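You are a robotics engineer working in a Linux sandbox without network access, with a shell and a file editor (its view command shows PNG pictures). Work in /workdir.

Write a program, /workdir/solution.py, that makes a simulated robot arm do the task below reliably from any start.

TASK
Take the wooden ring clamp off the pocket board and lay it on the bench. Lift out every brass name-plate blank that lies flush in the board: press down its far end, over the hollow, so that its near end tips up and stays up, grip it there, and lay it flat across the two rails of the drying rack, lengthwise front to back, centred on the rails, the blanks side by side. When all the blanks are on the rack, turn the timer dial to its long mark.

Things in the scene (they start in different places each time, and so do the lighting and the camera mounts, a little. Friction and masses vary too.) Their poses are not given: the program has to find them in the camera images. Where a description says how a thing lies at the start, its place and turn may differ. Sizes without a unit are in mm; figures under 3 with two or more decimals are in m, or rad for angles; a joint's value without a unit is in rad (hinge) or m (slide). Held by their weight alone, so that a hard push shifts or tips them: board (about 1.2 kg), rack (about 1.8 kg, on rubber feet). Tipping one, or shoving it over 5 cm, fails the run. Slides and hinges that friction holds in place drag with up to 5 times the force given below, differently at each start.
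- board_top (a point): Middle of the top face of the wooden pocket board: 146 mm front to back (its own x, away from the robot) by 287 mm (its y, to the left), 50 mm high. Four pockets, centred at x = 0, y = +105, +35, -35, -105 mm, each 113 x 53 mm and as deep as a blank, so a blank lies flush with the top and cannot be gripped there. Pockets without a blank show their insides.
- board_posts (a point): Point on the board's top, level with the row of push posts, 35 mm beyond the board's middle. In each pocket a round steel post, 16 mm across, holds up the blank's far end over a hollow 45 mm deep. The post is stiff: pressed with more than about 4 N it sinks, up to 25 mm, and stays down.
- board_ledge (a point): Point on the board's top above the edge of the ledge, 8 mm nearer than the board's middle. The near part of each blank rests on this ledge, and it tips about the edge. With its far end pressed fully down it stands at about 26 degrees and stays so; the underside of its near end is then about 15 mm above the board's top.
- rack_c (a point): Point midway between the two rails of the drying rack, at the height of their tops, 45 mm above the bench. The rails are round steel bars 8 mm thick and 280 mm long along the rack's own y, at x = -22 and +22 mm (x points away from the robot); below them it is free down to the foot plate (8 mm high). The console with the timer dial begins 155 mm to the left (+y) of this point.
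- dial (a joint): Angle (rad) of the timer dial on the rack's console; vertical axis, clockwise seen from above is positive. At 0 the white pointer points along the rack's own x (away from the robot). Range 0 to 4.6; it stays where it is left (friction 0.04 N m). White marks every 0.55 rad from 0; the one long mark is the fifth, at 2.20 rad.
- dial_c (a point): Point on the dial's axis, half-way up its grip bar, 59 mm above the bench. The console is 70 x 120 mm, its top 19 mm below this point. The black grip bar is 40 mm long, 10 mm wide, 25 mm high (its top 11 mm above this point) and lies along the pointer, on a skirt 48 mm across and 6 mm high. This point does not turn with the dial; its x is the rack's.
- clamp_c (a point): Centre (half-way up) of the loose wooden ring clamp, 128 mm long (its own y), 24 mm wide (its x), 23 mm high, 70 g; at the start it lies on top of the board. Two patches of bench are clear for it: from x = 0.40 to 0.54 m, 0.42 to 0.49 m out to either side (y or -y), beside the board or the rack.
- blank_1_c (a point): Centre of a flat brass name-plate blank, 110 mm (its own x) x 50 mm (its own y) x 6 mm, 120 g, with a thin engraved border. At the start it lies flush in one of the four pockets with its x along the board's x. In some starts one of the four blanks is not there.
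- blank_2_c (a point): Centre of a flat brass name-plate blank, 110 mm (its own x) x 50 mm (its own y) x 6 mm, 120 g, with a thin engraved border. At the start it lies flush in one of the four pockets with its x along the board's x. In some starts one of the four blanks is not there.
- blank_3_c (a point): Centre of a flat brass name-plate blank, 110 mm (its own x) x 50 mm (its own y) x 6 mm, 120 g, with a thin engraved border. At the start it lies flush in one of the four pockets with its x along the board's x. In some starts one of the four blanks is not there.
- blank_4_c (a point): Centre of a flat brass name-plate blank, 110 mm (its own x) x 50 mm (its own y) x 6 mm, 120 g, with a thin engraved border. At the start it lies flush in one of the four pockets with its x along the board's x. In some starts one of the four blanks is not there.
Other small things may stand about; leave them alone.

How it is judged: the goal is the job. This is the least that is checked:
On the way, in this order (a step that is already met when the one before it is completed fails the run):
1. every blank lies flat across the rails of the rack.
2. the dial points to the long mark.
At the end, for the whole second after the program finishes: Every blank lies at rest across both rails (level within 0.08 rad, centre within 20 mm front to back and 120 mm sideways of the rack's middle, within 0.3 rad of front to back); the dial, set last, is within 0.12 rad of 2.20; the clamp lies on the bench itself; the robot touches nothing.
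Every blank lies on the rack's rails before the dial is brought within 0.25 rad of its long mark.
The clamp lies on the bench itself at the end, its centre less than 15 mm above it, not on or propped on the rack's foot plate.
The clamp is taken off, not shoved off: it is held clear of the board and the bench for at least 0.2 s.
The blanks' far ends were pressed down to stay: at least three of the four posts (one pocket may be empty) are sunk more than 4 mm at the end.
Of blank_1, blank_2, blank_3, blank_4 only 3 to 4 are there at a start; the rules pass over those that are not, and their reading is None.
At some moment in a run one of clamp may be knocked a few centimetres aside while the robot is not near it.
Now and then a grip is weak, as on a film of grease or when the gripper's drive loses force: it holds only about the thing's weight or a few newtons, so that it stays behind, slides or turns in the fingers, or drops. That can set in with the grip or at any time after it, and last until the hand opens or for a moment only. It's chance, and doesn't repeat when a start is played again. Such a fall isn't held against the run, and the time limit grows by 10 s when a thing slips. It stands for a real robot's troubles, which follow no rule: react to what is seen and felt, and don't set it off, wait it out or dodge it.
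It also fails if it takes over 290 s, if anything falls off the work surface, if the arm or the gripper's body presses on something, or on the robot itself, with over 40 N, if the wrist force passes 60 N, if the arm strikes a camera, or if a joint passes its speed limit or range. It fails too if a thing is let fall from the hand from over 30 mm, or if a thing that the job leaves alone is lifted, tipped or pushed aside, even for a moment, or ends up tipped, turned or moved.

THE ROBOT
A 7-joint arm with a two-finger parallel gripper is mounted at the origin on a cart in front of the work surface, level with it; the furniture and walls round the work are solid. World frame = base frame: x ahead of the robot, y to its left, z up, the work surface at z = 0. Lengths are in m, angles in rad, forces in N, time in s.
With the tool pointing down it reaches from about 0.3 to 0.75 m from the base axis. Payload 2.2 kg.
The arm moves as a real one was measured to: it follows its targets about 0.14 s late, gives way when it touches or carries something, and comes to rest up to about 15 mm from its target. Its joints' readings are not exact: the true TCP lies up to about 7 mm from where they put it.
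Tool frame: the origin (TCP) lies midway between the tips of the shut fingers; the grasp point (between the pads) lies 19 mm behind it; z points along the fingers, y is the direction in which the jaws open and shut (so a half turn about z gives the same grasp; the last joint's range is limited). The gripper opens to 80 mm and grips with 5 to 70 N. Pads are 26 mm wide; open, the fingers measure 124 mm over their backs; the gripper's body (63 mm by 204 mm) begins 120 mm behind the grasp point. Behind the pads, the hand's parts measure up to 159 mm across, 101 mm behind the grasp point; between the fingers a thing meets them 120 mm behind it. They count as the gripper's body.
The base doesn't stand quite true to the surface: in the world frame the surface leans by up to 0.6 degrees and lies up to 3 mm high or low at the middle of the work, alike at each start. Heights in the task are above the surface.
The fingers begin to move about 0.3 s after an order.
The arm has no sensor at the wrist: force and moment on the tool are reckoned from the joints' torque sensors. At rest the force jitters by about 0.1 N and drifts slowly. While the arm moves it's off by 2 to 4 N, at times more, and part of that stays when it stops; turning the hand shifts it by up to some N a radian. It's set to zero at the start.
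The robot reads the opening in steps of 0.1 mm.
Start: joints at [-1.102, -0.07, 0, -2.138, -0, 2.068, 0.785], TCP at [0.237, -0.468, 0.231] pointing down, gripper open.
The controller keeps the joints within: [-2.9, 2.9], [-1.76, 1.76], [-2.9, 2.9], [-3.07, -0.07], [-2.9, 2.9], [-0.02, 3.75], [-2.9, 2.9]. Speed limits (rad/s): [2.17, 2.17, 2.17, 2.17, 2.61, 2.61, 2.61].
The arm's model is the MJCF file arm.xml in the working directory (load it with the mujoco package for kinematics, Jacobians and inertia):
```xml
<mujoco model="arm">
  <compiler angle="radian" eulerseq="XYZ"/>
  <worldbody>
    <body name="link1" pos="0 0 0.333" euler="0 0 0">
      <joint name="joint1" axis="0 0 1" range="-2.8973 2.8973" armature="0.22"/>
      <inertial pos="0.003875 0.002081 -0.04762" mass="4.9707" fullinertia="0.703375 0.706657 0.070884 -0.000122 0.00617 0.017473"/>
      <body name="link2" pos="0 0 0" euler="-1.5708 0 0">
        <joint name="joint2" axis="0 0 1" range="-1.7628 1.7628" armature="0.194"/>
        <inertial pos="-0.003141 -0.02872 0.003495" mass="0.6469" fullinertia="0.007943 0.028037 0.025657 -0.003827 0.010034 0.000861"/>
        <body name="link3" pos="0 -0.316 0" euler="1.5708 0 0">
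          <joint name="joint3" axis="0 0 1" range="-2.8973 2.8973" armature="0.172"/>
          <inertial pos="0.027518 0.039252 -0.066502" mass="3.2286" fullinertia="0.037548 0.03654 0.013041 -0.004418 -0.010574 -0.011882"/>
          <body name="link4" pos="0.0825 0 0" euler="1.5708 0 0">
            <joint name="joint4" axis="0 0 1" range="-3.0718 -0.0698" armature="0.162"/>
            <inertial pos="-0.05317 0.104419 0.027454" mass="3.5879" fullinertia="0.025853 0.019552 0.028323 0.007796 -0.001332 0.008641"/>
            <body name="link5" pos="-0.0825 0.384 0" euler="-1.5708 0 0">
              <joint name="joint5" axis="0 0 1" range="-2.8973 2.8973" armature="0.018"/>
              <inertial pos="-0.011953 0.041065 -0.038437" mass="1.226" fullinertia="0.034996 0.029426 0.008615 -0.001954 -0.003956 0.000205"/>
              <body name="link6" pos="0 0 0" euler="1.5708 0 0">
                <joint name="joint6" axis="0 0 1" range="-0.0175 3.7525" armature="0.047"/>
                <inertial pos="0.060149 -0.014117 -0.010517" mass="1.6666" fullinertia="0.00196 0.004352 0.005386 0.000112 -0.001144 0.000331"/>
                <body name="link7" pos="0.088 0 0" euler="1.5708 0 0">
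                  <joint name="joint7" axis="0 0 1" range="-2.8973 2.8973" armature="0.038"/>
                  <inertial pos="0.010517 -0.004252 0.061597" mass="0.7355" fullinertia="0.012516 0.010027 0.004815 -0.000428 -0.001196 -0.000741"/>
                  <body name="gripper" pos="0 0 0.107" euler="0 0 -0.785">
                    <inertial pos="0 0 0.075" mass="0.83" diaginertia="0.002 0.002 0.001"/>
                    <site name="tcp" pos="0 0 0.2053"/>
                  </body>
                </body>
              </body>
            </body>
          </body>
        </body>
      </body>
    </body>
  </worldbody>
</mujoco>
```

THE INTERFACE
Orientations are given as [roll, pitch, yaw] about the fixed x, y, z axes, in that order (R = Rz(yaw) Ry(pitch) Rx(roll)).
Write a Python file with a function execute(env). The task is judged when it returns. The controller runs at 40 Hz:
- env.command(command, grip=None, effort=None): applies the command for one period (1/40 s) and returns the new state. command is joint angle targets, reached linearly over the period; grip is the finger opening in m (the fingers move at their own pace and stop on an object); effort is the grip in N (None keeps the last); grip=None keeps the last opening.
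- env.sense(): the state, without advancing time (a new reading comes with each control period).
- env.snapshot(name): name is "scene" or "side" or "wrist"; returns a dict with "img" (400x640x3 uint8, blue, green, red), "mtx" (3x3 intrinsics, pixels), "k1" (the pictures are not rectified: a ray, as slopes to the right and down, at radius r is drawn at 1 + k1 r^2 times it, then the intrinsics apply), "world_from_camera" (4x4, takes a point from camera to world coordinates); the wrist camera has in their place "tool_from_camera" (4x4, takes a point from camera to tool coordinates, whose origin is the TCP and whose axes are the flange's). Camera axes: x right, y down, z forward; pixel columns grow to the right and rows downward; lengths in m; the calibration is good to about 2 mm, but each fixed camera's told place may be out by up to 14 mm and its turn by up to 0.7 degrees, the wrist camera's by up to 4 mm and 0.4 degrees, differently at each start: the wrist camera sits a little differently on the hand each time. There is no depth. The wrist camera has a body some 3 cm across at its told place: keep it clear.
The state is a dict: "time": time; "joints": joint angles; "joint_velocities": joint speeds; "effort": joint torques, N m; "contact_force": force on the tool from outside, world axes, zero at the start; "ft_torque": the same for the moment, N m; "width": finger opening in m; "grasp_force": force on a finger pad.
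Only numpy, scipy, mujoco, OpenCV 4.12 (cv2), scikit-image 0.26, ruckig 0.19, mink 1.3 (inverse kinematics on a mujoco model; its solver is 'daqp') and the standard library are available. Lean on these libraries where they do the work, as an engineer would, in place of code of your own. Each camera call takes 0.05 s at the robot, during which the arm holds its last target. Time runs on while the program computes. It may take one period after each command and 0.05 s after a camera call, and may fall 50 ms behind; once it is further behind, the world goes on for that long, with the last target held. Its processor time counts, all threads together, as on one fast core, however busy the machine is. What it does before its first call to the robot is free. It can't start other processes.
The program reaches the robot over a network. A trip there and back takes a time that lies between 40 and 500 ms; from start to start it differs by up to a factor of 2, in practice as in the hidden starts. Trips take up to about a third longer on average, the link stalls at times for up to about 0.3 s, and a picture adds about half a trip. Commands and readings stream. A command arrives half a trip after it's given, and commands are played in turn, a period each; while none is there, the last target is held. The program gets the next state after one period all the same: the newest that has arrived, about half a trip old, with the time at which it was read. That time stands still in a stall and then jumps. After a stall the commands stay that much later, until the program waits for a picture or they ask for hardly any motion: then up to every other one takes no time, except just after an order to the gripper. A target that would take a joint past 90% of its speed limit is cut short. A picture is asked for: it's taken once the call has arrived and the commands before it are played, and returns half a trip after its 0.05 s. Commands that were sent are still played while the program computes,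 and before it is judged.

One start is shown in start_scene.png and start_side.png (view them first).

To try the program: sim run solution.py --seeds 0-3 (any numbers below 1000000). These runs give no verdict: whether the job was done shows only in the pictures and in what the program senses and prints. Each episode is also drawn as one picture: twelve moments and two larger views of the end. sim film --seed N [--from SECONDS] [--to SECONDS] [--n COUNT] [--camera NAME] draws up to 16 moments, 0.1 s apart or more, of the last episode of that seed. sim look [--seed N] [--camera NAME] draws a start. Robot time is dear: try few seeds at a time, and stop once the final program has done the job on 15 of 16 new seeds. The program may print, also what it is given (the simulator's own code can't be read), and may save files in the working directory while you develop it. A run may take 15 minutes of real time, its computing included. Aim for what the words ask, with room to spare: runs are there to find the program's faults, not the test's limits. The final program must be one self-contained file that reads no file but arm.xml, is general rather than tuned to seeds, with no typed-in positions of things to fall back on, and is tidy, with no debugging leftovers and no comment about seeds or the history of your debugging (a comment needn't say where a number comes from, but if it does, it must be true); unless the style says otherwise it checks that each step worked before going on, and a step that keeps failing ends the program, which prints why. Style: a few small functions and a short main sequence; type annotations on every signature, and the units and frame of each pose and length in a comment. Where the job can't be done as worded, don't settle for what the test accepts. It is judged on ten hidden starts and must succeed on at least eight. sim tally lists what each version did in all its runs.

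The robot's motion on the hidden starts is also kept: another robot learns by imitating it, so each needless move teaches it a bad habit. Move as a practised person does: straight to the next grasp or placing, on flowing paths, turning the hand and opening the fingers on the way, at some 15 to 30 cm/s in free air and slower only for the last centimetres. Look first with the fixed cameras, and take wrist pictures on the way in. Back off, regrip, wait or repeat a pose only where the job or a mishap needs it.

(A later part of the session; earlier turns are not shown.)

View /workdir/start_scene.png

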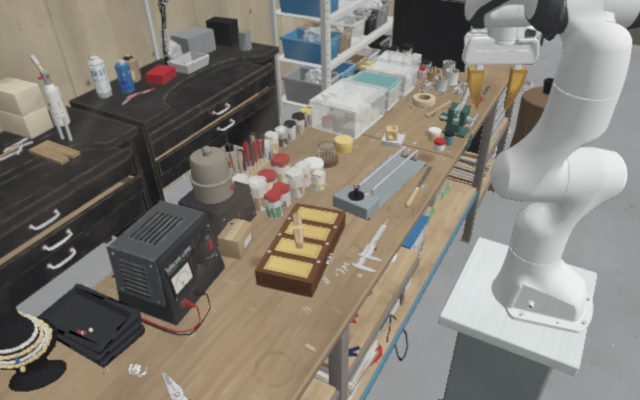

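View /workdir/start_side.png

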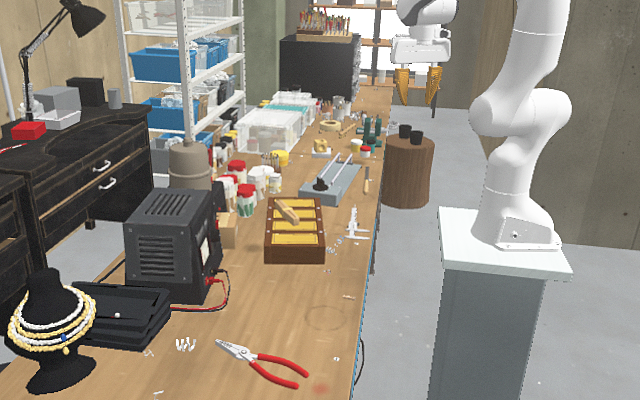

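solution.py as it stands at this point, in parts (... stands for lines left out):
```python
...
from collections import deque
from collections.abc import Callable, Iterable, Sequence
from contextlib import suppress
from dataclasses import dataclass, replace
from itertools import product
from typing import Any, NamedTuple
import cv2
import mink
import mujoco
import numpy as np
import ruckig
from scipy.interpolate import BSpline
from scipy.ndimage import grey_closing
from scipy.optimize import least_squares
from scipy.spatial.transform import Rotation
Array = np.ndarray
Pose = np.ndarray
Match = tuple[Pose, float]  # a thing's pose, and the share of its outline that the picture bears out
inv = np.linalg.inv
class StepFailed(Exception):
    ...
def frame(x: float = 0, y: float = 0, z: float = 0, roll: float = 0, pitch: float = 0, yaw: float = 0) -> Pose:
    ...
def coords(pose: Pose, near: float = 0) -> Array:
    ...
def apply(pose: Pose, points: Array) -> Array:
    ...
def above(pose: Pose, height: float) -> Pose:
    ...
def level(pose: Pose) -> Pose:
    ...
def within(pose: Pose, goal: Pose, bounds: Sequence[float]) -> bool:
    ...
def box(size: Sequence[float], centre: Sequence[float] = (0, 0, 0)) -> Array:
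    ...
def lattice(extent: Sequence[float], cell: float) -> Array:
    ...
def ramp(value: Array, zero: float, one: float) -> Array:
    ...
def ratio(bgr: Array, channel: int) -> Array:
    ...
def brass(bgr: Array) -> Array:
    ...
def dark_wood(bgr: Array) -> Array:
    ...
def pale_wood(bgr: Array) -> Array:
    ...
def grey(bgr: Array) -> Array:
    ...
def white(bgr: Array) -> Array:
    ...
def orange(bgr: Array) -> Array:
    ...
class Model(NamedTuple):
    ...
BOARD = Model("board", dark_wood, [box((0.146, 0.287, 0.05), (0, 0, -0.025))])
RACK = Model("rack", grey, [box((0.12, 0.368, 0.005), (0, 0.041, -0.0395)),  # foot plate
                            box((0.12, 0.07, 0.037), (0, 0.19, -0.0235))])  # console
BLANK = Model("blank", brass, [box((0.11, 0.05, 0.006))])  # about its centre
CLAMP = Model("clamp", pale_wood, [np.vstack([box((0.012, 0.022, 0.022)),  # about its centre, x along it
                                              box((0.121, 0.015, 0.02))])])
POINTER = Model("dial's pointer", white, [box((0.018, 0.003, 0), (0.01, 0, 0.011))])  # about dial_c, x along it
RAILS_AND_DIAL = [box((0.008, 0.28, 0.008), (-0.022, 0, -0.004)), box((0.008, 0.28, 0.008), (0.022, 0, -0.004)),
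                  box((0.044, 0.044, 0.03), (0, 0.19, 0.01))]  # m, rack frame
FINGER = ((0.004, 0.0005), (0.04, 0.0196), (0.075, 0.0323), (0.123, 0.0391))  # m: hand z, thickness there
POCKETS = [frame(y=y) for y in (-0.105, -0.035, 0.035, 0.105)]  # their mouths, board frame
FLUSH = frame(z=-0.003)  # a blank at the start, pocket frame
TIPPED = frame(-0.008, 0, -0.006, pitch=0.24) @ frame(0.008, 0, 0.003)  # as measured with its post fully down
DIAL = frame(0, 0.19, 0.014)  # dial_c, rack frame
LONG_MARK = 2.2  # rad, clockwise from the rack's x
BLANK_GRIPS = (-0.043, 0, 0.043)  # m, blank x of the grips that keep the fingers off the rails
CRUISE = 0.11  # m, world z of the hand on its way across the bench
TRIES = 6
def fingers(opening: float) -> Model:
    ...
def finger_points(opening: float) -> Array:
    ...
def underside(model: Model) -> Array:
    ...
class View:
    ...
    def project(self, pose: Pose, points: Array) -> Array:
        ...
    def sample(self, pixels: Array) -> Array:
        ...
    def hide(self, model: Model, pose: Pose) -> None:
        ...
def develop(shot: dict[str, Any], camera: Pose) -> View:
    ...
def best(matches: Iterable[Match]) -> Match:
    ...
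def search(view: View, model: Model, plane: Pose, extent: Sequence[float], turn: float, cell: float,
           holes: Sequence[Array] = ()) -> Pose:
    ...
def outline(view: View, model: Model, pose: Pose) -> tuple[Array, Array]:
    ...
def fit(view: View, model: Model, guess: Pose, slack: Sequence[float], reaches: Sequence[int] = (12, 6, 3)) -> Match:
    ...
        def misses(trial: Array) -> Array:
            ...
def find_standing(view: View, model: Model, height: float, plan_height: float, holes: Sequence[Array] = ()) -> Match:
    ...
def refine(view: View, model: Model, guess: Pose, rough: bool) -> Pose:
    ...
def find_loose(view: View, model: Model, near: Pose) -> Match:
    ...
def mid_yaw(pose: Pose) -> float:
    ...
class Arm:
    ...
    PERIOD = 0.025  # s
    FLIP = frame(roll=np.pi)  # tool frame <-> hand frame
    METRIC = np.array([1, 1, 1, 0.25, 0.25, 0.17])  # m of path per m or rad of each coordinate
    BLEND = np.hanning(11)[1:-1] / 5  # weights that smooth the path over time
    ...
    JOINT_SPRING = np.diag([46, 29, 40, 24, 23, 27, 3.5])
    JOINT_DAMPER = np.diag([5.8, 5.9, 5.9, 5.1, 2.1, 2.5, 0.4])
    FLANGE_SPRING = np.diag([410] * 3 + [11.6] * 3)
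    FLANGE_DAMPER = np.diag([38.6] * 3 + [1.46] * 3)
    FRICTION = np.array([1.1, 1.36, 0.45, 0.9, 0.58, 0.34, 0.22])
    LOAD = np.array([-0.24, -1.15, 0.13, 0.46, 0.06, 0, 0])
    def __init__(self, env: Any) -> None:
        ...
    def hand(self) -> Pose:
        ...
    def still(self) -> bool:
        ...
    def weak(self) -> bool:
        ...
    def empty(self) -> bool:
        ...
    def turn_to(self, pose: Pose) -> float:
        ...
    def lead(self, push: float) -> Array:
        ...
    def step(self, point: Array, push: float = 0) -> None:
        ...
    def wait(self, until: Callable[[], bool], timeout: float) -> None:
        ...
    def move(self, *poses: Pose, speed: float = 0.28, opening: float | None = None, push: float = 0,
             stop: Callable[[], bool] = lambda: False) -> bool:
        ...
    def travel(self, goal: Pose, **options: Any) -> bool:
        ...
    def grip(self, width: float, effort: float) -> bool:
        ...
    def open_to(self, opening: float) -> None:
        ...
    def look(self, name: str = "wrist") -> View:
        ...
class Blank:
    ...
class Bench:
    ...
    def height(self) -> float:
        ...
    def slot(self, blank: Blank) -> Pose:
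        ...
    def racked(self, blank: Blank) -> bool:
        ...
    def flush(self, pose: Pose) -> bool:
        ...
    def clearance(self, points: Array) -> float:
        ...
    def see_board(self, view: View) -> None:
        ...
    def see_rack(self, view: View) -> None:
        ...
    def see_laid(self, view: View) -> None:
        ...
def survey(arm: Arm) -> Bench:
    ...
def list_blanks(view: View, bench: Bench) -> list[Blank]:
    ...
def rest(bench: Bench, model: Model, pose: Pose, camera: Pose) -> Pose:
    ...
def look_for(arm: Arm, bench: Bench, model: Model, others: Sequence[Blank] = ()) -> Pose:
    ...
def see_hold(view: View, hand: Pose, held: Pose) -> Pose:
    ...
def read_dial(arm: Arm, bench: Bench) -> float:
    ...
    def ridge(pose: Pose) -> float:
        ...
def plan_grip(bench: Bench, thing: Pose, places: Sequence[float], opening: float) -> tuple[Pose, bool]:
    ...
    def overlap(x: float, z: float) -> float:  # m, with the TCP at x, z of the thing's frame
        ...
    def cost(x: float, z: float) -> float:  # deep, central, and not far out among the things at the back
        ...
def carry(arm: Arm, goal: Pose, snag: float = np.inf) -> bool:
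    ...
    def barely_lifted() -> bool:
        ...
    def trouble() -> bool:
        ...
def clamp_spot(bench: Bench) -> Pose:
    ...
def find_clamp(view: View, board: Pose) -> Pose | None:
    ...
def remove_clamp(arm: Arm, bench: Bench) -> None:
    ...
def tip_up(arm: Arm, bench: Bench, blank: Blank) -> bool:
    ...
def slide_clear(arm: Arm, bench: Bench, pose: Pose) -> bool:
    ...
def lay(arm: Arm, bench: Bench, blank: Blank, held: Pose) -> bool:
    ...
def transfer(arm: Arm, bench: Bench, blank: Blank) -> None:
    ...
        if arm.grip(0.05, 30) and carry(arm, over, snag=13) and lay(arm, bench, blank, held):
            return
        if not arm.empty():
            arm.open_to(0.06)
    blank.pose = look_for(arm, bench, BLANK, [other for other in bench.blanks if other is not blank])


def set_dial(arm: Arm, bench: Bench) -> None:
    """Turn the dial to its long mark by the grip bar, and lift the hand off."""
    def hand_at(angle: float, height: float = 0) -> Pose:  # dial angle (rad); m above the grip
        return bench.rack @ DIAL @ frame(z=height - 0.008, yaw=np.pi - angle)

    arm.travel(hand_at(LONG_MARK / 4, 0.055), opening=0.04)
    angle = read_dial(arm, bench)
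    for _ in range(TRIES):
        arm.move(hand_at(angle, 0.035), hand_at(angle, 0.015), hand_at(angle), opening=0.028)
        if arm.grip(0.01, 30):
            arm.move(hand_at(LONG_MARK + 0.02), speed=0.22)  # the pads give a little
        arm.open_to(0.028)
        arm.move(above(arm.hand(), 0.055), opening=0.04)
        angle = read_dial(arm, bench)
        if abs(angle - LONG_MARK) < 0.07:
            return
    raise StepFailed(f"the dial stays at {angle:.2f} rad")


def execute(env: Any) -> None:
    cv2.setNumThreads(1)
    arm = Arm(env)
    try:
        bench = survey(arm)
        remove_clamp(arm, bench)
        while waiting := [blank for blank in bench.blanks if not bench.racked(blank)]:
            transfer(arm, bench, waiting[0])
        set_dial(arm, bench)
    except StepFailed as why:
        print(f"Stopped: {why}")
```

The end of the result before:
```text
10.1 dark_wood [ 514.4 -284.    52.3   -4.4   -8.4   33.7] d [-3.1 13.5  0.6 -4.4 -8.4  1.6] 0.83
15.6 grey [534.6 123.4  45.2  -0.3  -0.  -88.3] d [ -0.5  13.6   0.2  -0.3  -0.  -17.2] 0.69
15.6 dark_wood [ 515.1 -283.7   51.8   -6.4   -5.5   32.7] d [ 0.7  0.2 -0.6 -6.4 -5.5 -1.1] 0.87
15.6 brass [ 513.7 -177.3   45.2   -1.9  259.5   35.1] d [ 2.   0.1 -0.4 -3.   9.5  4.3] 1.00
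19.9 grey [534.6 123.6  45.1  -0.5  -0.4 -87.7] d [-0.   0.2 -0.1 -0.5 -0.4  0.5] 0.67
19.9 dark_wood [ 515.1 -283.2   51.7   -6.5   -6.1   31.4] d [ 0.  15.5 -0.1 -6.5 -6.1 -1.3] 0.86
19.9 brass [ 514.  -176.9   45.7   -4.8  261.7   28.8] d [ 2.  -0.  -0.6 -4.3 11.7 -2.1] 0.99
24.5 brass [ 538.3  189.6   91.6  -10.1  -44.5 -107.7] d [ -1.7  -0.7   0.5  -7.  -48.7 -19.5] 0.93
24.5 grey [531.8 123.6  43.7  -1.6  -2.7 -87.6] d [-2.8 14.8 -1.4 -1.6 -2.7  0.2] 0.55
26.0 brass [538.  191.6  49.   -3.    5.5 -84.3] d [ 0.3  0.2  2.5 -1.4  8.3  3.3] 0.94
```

```bash
cd /workdir && sed -n 320,555p solution.py; cat dev/last.log
```

View /workdir/pics/a.png

```text
        self.model = mujoco.MjModel.from_xml_path("arm.xml")
        self.model.opt.gravity[:] = 0
        self.wanted, self.sensed = mink.Configuration(self.model), mink.Configuration(self.model)
        self.reach = mink.FrameTask("tcp", "site", 20, 4)
        self.posture = mink.PostureTask(self.model, [0, 0, 0.05, 0, 0.03, 0, 0])
        self.posture.set_target(np.zeros(7))
        self.limits = [mink.ConfigurationLimit(self.model, min_distance_from_limits=0.06),
                       mink.VelocityLimit(self.model, {f"joint{i}": 2.0 if i == 7 else 1.5 for i in range(1, 8)})]
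        self.env, self.state = env, env.sense()
        self.wanted.update(self.state["joints"])
        self.asked = deque([coords(self.hand())] * 9, 9)  # the latest path points, as the hand's world coords
        self.trail = deque([self.wanted.q] * 3, 3)  # rad, the latest wanted joint angles
        self.opening, self.effort = 0.08, 40.0  # m and N ordered of the gripper
        self.gripped = 0.0  # m across the thing last gripped
        self.mount: Pose | None = None  # wrist camera, hand frame

    def hand(self) -> Pose:
        self.sensed.update(self.state["joints"])
        return self.sensed.get_transform_frame_to_world("tcp", "site").as_matrix() @ self.FLIP

    def still(self) -> bool:
        return np.allclose(self.asked[2], self.asked[-1]) and abs(self.state["joint_velocities"]).max() < 0.025

    def weak(self) -> bool:
        return self.state["grasp_force"] < 8

    def empty(self) -> bool:
        return self.state["grasp_force"] < 1 and self.state["width"] < self.gripped - 0.007

    def turn_to(self, pose: Pose) -> float:
        """The turn (rad) of the hand from here to a pose; infinite if the last joint cannot go there."""
        yaw = coords(pose, mid_yaw(pose))[5]
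        return abs(yaw - self.asked[-1][5]) if abs(yaw - mid_yaw(pose)) < 2.8 else np.inf

    def lead(self, push: float) -> Array:
        """How far (rad) the joint targets must lie from the path for the arm to keep to it."""
        before, now, after = self.trail
        data = self.wanted.data
        data.qvel, data.qacc = (after - before) / (2 * self.PERIOD), (after - 2 * now + before) / self.PERIOD ** 2
        mujoco.mj_inverse(self.model, data)
        flange, tip = np.zeros((6, 7)), np.zeros((3, 7))
        mujoco.mj_jacBody(self.model, data, flange[:3], flange[3:], self.model.body("gripper").id)
        mujoco.mj_jacSite(self.model, data, tip, None, self.model.site("tcp").id)
        torque = (data.qfrc_inverse + (self.JOINT_DAMPER + flange.T @ self.FLANGE_DAMPER @ flange) @ data.qvel
                  + self.FRICTION * np.tanh(data.qvel / 0.006) + self.LOAD - push * tip[2])
        return np.linalg.solve(self.JOINT_SPRING + flange.T @ self.FLANGE_SPRING @ flange, torque)

    def step(self, point: Array, push: float = 0) -> None:
        """One control period towards `point` (the hand's world coords), bearing down with `push` N."""
        self.asked.append(point)
        self.reach.set_target(mink.SE3.from_matrix(frame(*self.BLEND @ self.asked) @ self.FLIP))
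        for _ in range(2):
            speeds = mink.solve_ik(self.wanted, [self.reach, self.posture], self.PERIOD / 2, "daqp", 0.02,
                                   limits=self.limits)
            self.wanted.integrate_inplace(speeds, self.PERIOD / 2)
        self.trail.append(self.wanted.q)
        self.state = self.env.command(self.trail[1] + self.lead(push), self.opening, self.effort)

    def wait(self, until: Callable[[], bool], timeout: float) -> None:
        for _ in range(round(timeout / self.PERIOD)):
            if until():
                return
            self.step(self.asked[-1])

    def move(self, *poses: Pose, speed: float = 0.28, opening: float | None = None, push: float = 0,
             stop: Callable[[], bool] = lambda: False) -> bool:
        """Flow to the last pose at `speed` m/s, rounding the corners at the others.

        The fingers go to `opening` (m) once the hand is under way. False if `stop` cut it short.
        """
        corners = [self.asked[-1]] + [coords(pose, mid_yaw(pose)) for pose in poses]
        degree = min(2, len(poses))
        path = BSpline(np.pad(np.linspace(0, 1, len(corners) - degree + 1), degree, "edge"), corners, degree)
        fine = np.linspace(0, 1, 1000)
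        lengths = np.r_[0, np.linalg.norm(np.diff(path(fine), axis=0) * self.METRIC, axis=1).cumsum()]
        limits, timing = ruckig.InputParameter(1), ruckig.Trajectory(1)
        limits.target_position, limits.max_velocity = [lengths[-1]], [speed]
        limits.max_acceleration, limits.min_acceleration, limits.max_jerk = [0.7], [-0.45], [20]
        ruckig.Ruckig(1).calculate(limits, timing)
        for time in np.arange(0, timing.duration, self.PERIOD) + self.PERIOD:
            if stop():
                return False
            if opening is not None and time > 0.25:
                self.opening = opening
            self.step(path(np.interp(timing.at_time(time)[0][0], lengths, fine)), push)
        return True

    def travel(self, goal: Pose, **options: Any) -> bool:
        """Move up, across the bench and down to `goal` in one sweep."""
        here = frame(*self.asked[-1])
        rise, fall = CRUISE - here[2, 3], CRUISE - goal[2, 3]  # m, world z
        up = [above(here, 0.4 * rise), above(here, rise + 0.03)] if rise > 0.005 else []
        down = [above(goal, fall), above(goal, 0.3 * fall)] if fall > 0.005 else []
        return self.move(*up, *down, goal, **options)

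    def grip(self, width: float, effort: float) -> bool:
        """Shut the fingers with `effort` N; True if they hold something about `width` m wide."""
        self.opening, self.effort, self.gripped = max(width - 0.018, 0), effort, width
        self.wait(lambda: self.state["width"] < width + 0.003, 1.2)
        self.wait(lambda: self.state["grasp_force"] > 0.7 * effort or self.empty(), 0.5)
        return not self.weak()

    def open_to(self, opening: float) -> None:
        """Bring the fingers `opening` m apart."""
        self.opening = opening
        self.wait(lambda: abs(self.state["width"] - opening) < 0.002, 1.5)

    def look(self, name: str = "wrist") -> View:
        """Take a picture. The first from the wrist also finds, by the fingers in it, how that camera sits."""
        self.wait(self.still, 0.8)
        shot = self.env.snapshot(name)
        self.state = self.env.sense()
        if name != "wrist":
            return develop(shot, shot["world_from_camera"])
        hand, jaws = self.hand(), fingers(self.state["width"])
        if self.mount is None:
            told = hand @ self.FLIP @ shot["tool_from_camera"]
            seen, share = fit(develop(shot, told), jaws, hand, [0.002] * 6)
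            self.mount = inv(seen if share > 0.5 else hand) @ told
        view = develop(shot, hand @ self.mount)
        view.hide(jaws, hand)
        return view


# ---------------------------------------------------------------- where things are

@dataclass
class Blank:
    pose: Pose
    slot: float  # m, rack y of its place on the rails
    tries: int = 0


@dataclass
class Bench:
    """The poses at which things were last seen."""
    board: Pose
    rack: Pose
    blanks: list[Blank]

    def height(self) -> float:
        """World z (m) of the bench's top."""
        return self.board[2, 3] - 0.05

    def slot(self, blank: Blank) -> Pose:
        return self.rack @ frame(0, blank.slot, 0.003)

    def racked(self, blank: Blank) -> bool:
        return within(blank.pose, self.slot(blank), (0.012, 0.008, 0.007, 0.15, 0.08, 0.12))

    def flush(self, pose: Pose) -> bool:
        """Whether a blank at this pose lies flush in a pocket."""
        return any(within(pose, self.board @ pocket @ FLUSH, (0.006, 0.006, 0.005, 0.1, 0.1, 0.05))
                   for pocket in POCKETS)

    def clearance(self, points: Array) -> float:
        """Least gap (m) from world points to the bench, the board or the rack; negative inside."""
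        gaps = [points[:, 2].min() - self.height()]
        for pose, solids in ((self.board, BOARD.solids), (self.rack, RACK.solids + RAILS_AND_DIAL)):
            own = apply(inv(pose), points)
            gaps += [np.maximum(solid.min(0) - own, own - solid.max(0)).max(1).min() for solid in solids]
        return min(gaps)

    def see_board(self, view: View) -> None:
        """Update the board's pose, and with it those of the blanks flush in it."""
        seen = refine(view, BOARD, self.board, rough=True)
        for blank in self.blanks:
            if self.flush(blank.pose):
                blank.pose = seen @ inv(self.board) @ blank.pose
        self.board = seen

    def see_rack(self, view: View) -> None:
        """Update the rack's pose, and with it those of the blanks laid on it."""
        laid, bare = list(filter(self.racked, self.blanks)), replace(view, img=view.img.copy())
        bare.img[cv2.dilate(np.nan_to_num(brass(view.img)), np.ones((3, 3))) > 0.6] = np.nan
        seen = refine(bare, RACK, self.rack, rough=not laid)
        for blank in laid:
            blank.pose = seen @ inv(self.rack) @ blank.pose
        self.rack = seen

    def see_laid(self, view: View) -> None:
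        """Check that the laid blanks within 0.12 m of the camera (world y) still lie where they were put."""
        for blank in self.blanks:
            if self.racked(blank) and abs(blank.pose - view.camera)[1, 3] < 0.12:
                pose, share = best(fit(view, BLANK, self.slot(blank) @ frame(yaw=yaw), (0.01, 0.01, 0.001, 0, 0, 0.1))
                                   for yaw in (0, -0.25, 0.25))
                blank.pose = pose if share > 0.5 else blank.pose


def survey(arm: Arm) -> Bench:
    """Find the board and the rack before moving."""
    holes = [apply(pocket, BLANK.solids[0]) for pocket in POCKETS]
    views = [arm.look("scene"), arm.look("side")]
    board, board_share = best(find_standing(view, BOARD, 0.05, 0.045, holes) for view in views)
    rack, rack_share = best(find_standing(view, RACK, 0.045, 0.015) for view in views)
    if min(board_share, rack_share) < 0.35:
        raise StepFailed("the fixed cameras do not find the board and the rack")
    bench, view = Bench(board, rack, []), arm.look()
    with suppress(StepFailed):  # the wrist camera has a closer, if partial, view of the one on the right
        (bench.see_rack if rack[1, 3] < board[1, 3] else bench.see_board)(view)
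    return bench


def list_blanks(view: View, bench: Bench) -> list[Blank]:
    """The blanks in the pockets, in an order in which none is carried over another."""
    face = lattice((0.05, 0.02), 0.005)  # m, pocket frame
    filled = [bench.board @ pocket for pocket in POCKETS
              if np.nanmean(brass(view.sample(view.project(bench.board @ pocket, face)))) > 0.3]
    if len(filled) < 3:
        raise StepFailed(f"only {len(filled)} blanks are seen in the board")
    blanks = [Blank(pocket @ FLUSH, 0.068 * (i - (len(filled) - 1) / 2)) for i, pocket in enumerate(filled)]
    return blanks[::-1] if bench.rack[1, 3] > bench.board[1, 3] else blanks


def rest(bench: Bench, model: Model, pose: Pose, camera: Pose) -> Pose:
    """An outline tells little of distance: shift a level thing along the line of sight onto its support."""
    if not np.allclose(pose, level(pose)) or bench.flush(pose):
        return pose
    along = [frame(*part * (camera - pose)[:3, 3]) @ pose for part in np.linspace(-0.05, 0.05, 61)]
    return min(along, key=lambda p: abs(bench.clearance(apply(p, underside(model)))) + 0.2 * abs(p - pose)[2, 3])


def look_for(arm: Arm, bench: Bench, model: Model, others: Sequence[Blank] = ()) -> Pose:
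    """Rise and find the clamp, or the blank that is none of `others`, after it has left the hand."""
    x, y, _, _, _, yaw = arm.asked[-1]
    sightings = []
    for ahead, height in ((0, 0.15), (0.09, 0.18), (-0.09, 0.18)):  # m along the hand's x; m, world z
        arm.travel(frame(x, y, height, yaw=yaw) @ frame(ahead), opening=0.064)
        view = arm.look()
        for see in (bench.see_board, bench.see_rack, bench.see_laid):
            with suppress(StepFailed):  # it may be out of view
                see(view)
        for other in others:
            view.hide(BLANK, other.pose)
        pose, share = find_loose(view, model, frame(x, y))
        sightings.append((rest(bench, model, pose, view.camera), share))
seed 18: ran (73.79 s, 1.32 s of it while the program computed)
  peaks (forces smoothed over 0.04 s; joint_speed as a share of its limit): {'wrist_N': 11.4, 'joint_speed': 0.63}
  printed:
    0.6 survey (array([547.5, 317.2, -10.3]), array([ 523.9, -300.5,  -89. ]))
    12.1 remove_clamp (4, array([ 470. , -476.2,    5.5]))
    23.9 lay True [1.7 2.  3.3 0.8 3.2 1.6]
    33.6 look_for ('blank', array([  498.1,    42.9,     3.5,     0. ,     0. , -1481.9]), np.float64(0.98))
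    40.9 lay True [  0.8   1.2   2.7   0.9 -10.4  -0.9]
    52.7 lay True [ 0.4  0.8  3.4 -0.6 10.   1.2]
    64.5 lay True [ 0.3  0.4  2.9  0.5  3.9 -0.5]
    67.7 read_dial (0.859, 0.89, array([549.2, 298.2, -33. ]), array([ 521.6, -304.3,  -91.1]))
    72.3 read_dial (2.207, 0.88, array([549.2, 298.2, -33. ]), array([ 518.7, -304.7,  -89. ]))
    tag b5d7aa93
seed 18 drawn, picture: /workdir/pics/film_49_18.png
1 run
```

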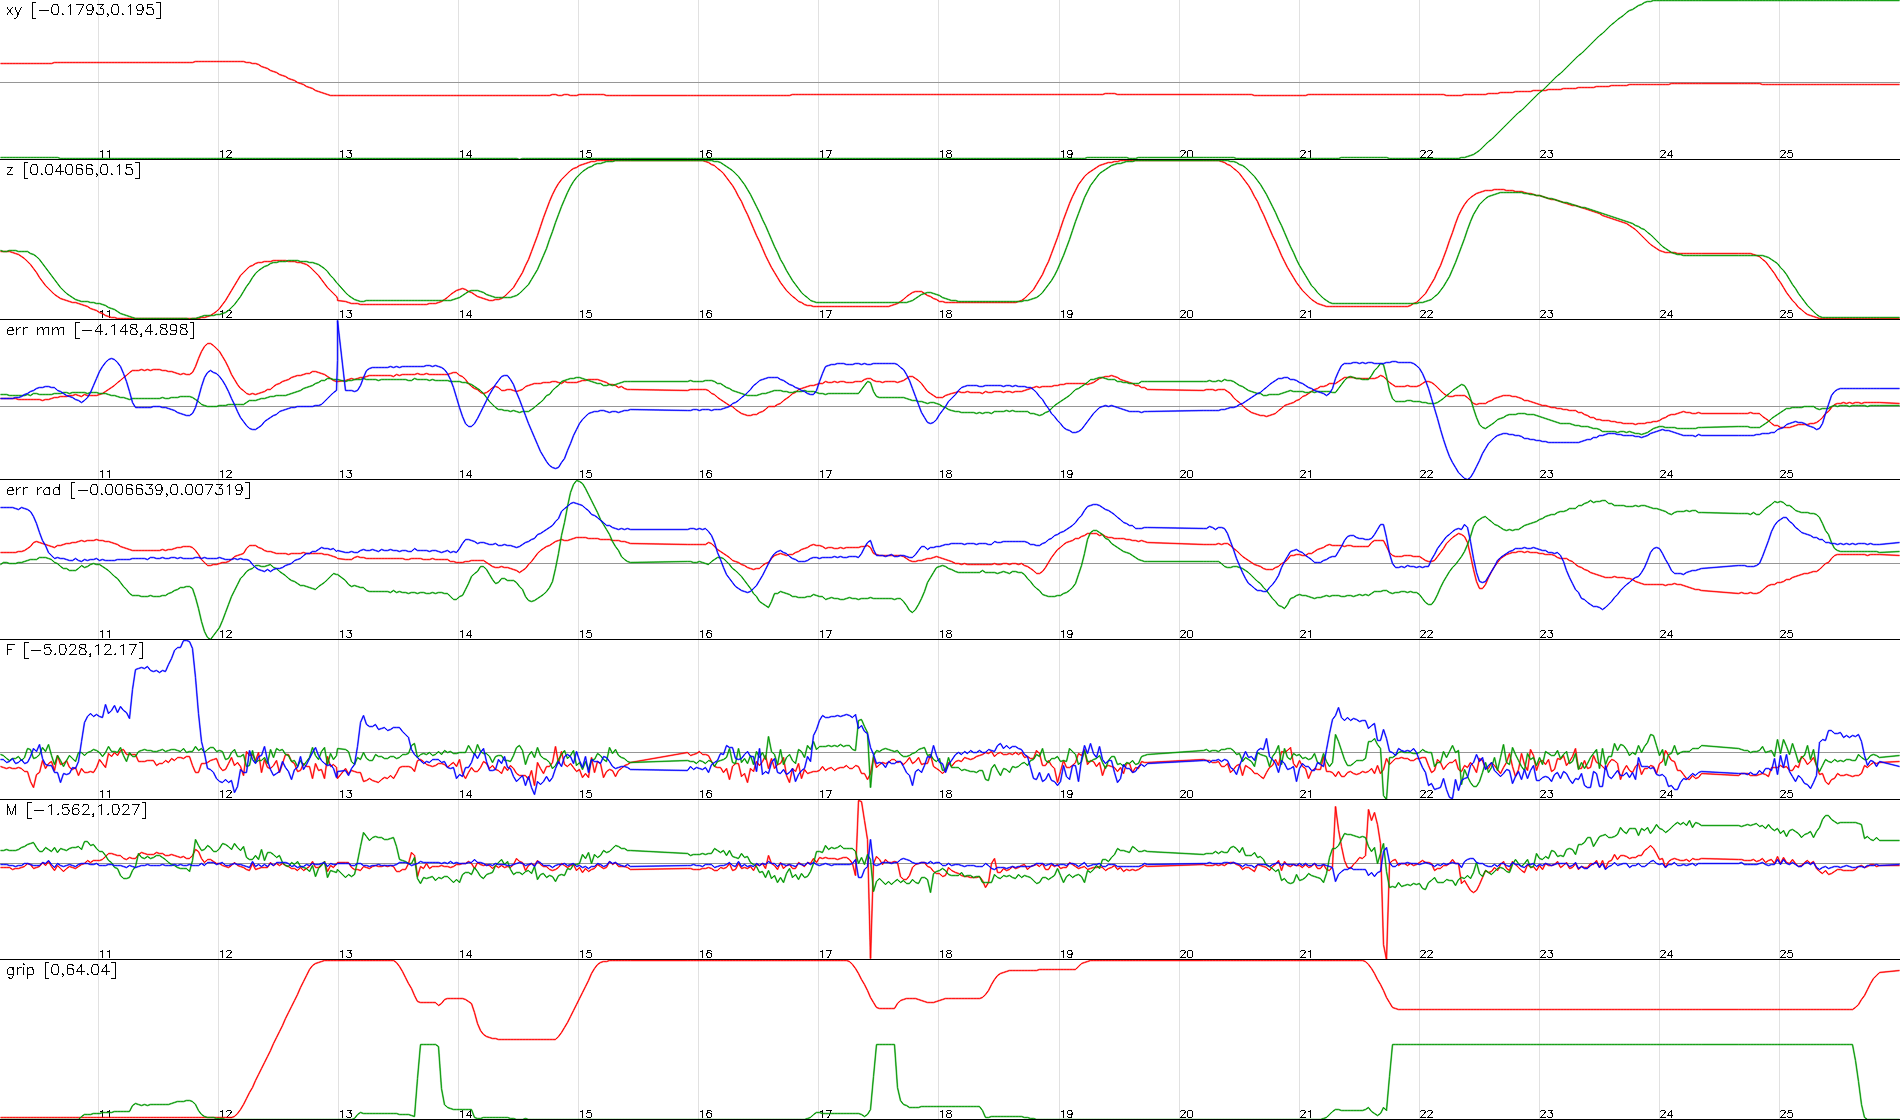

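```bash
cd /workdir && python - <<'P'
s=open('solution.py').read()
s=s.replace('''after it has left the hand."""
''','''after it has left the hand."""
    print(f"{arm.state['time']:.0f} s: the {model.name} is not where it should be; looking for it")
''')
s=s.replace('''def set_dial(arm: Arm, bench: Bench) -> None:
    """Turn the dial to its long mark by the grip bar, and lift the hand off."""''','''def set_dial(arm: Arm, bench: Bench) -> float:
    """Turn the dial to its long mark by the grip bar and lift the hand off; returns the angle (rad) then seen."""''')
s=s.replace('''< 0.07:
            return
''','''< 0.07:
            return angle
''')
s=s.replace('''        set_dial(arm, bench)
''','''        angle = set_dial(arm, bench)
        print(f"Done: {len(bench.blanks)} blanks on the rack, dial at {angle:.2f} rad")
''')
open('solution.py','w').write(s)
import ast
t=ast.parse(s)
for n in ast.walk(t):
    if isinstance(n,ast.FunctionDef):
        a=n.args
        if n.returns is None or any(x.annotation is None and x.arg!='self' for x in a.args+a.kwonlyargs+[y for y in (a.vararg,a.kwarg) if y]): print('unannotated',n.name)
import re
names=[n.name for n in ast.walk(t) if isinstance(n,(ast.FunctionDef,ast.ClassDef))]+re.findall(r'^\s*([A-Z_]{3,}) =',s,re.M)
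print('unused',[n for n in names if len(re.findall(r'\b'+n+r'\b',s))<2])
print(max(map(len,s.splitlines())),len(s.splitlines()))
P
sim run solution.py --seeds 100-103; sim tally | tail -2
```

```text
unused ['execute', '__init__']
120 780
seed 100: ran (56.58 s, 0.86 s of it while the program computed)
  peaks (forces smoothed over 0.04 s; joint_speed as a share of its limit): {'wrist_N': 13.14, 'joint_speed': 0.6}
  printed:
    Done: 3 blanks on the rack, dial at 2.22 rad
seed 101: ran (54.01 s, 1.09 s of it while the program computed)
  peaks (forces smoothed over 0.04 s; joint_speed as a share of its limit): {'wrist_N': 13.51, 'joint_speed': 0.56}
  printed:
    26 s: the blank is not where it should be; looking for it
    Done: 3 blanks on the rack, dial at 2.19 rad
seed 102: ran (54.49 s, 1.06 s of it while the program computed)
  peaks (forces smoothed over 0.04 s; joint_speed as a share of its limit): {'wrist_N': 13.16, 'joint_speed': 0.6}
  printed:
    27 s: the blank is not where it should be; looking for it
    Done: 3 blanks on the rack, dial at 2.17 rad
seed 103: ran (53.91 s, 1.18 s of it while the program computed)
  peaks (forces smoothed over 0.04 s; joint_speed as a share of its limit): {'wrist_N': 13.55, 'joint_speed': 0.56}
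  printed:
    15 s: the blank is not where it should be; looking for it
    Done: 3 blanks on the rack, dial at 2.19 rad
seed 100 drawn, picture: /workdir/pics/film_53_100.png
seed 101 drawn, picture: /workdir/pics/film_53_101.png
seed 102 drawn, picture: /workdir/pics/film_53_102.png
seed 103 drawn, picture: /workdir/pics/film_53_103.png
4 run
version 16, dev/run.py: 1 runs, on seeds 18; peak wrist force 11 N, highest fall 22 mm, largest shift of a thing to be left alone 0 mm
version 17, solution.py as it stands: 4 runs, on seeds 100-103; peak wrist force 14 N, highest fall 2 mm, largest shift of a thing to be left alone 1 mm
```

View /workdir/pics/film_53_100.png

View /workdir/pics/film_53_101.png

View /workdir/pics/film_53_102.png

View /workdir/pics/film_53_103.png

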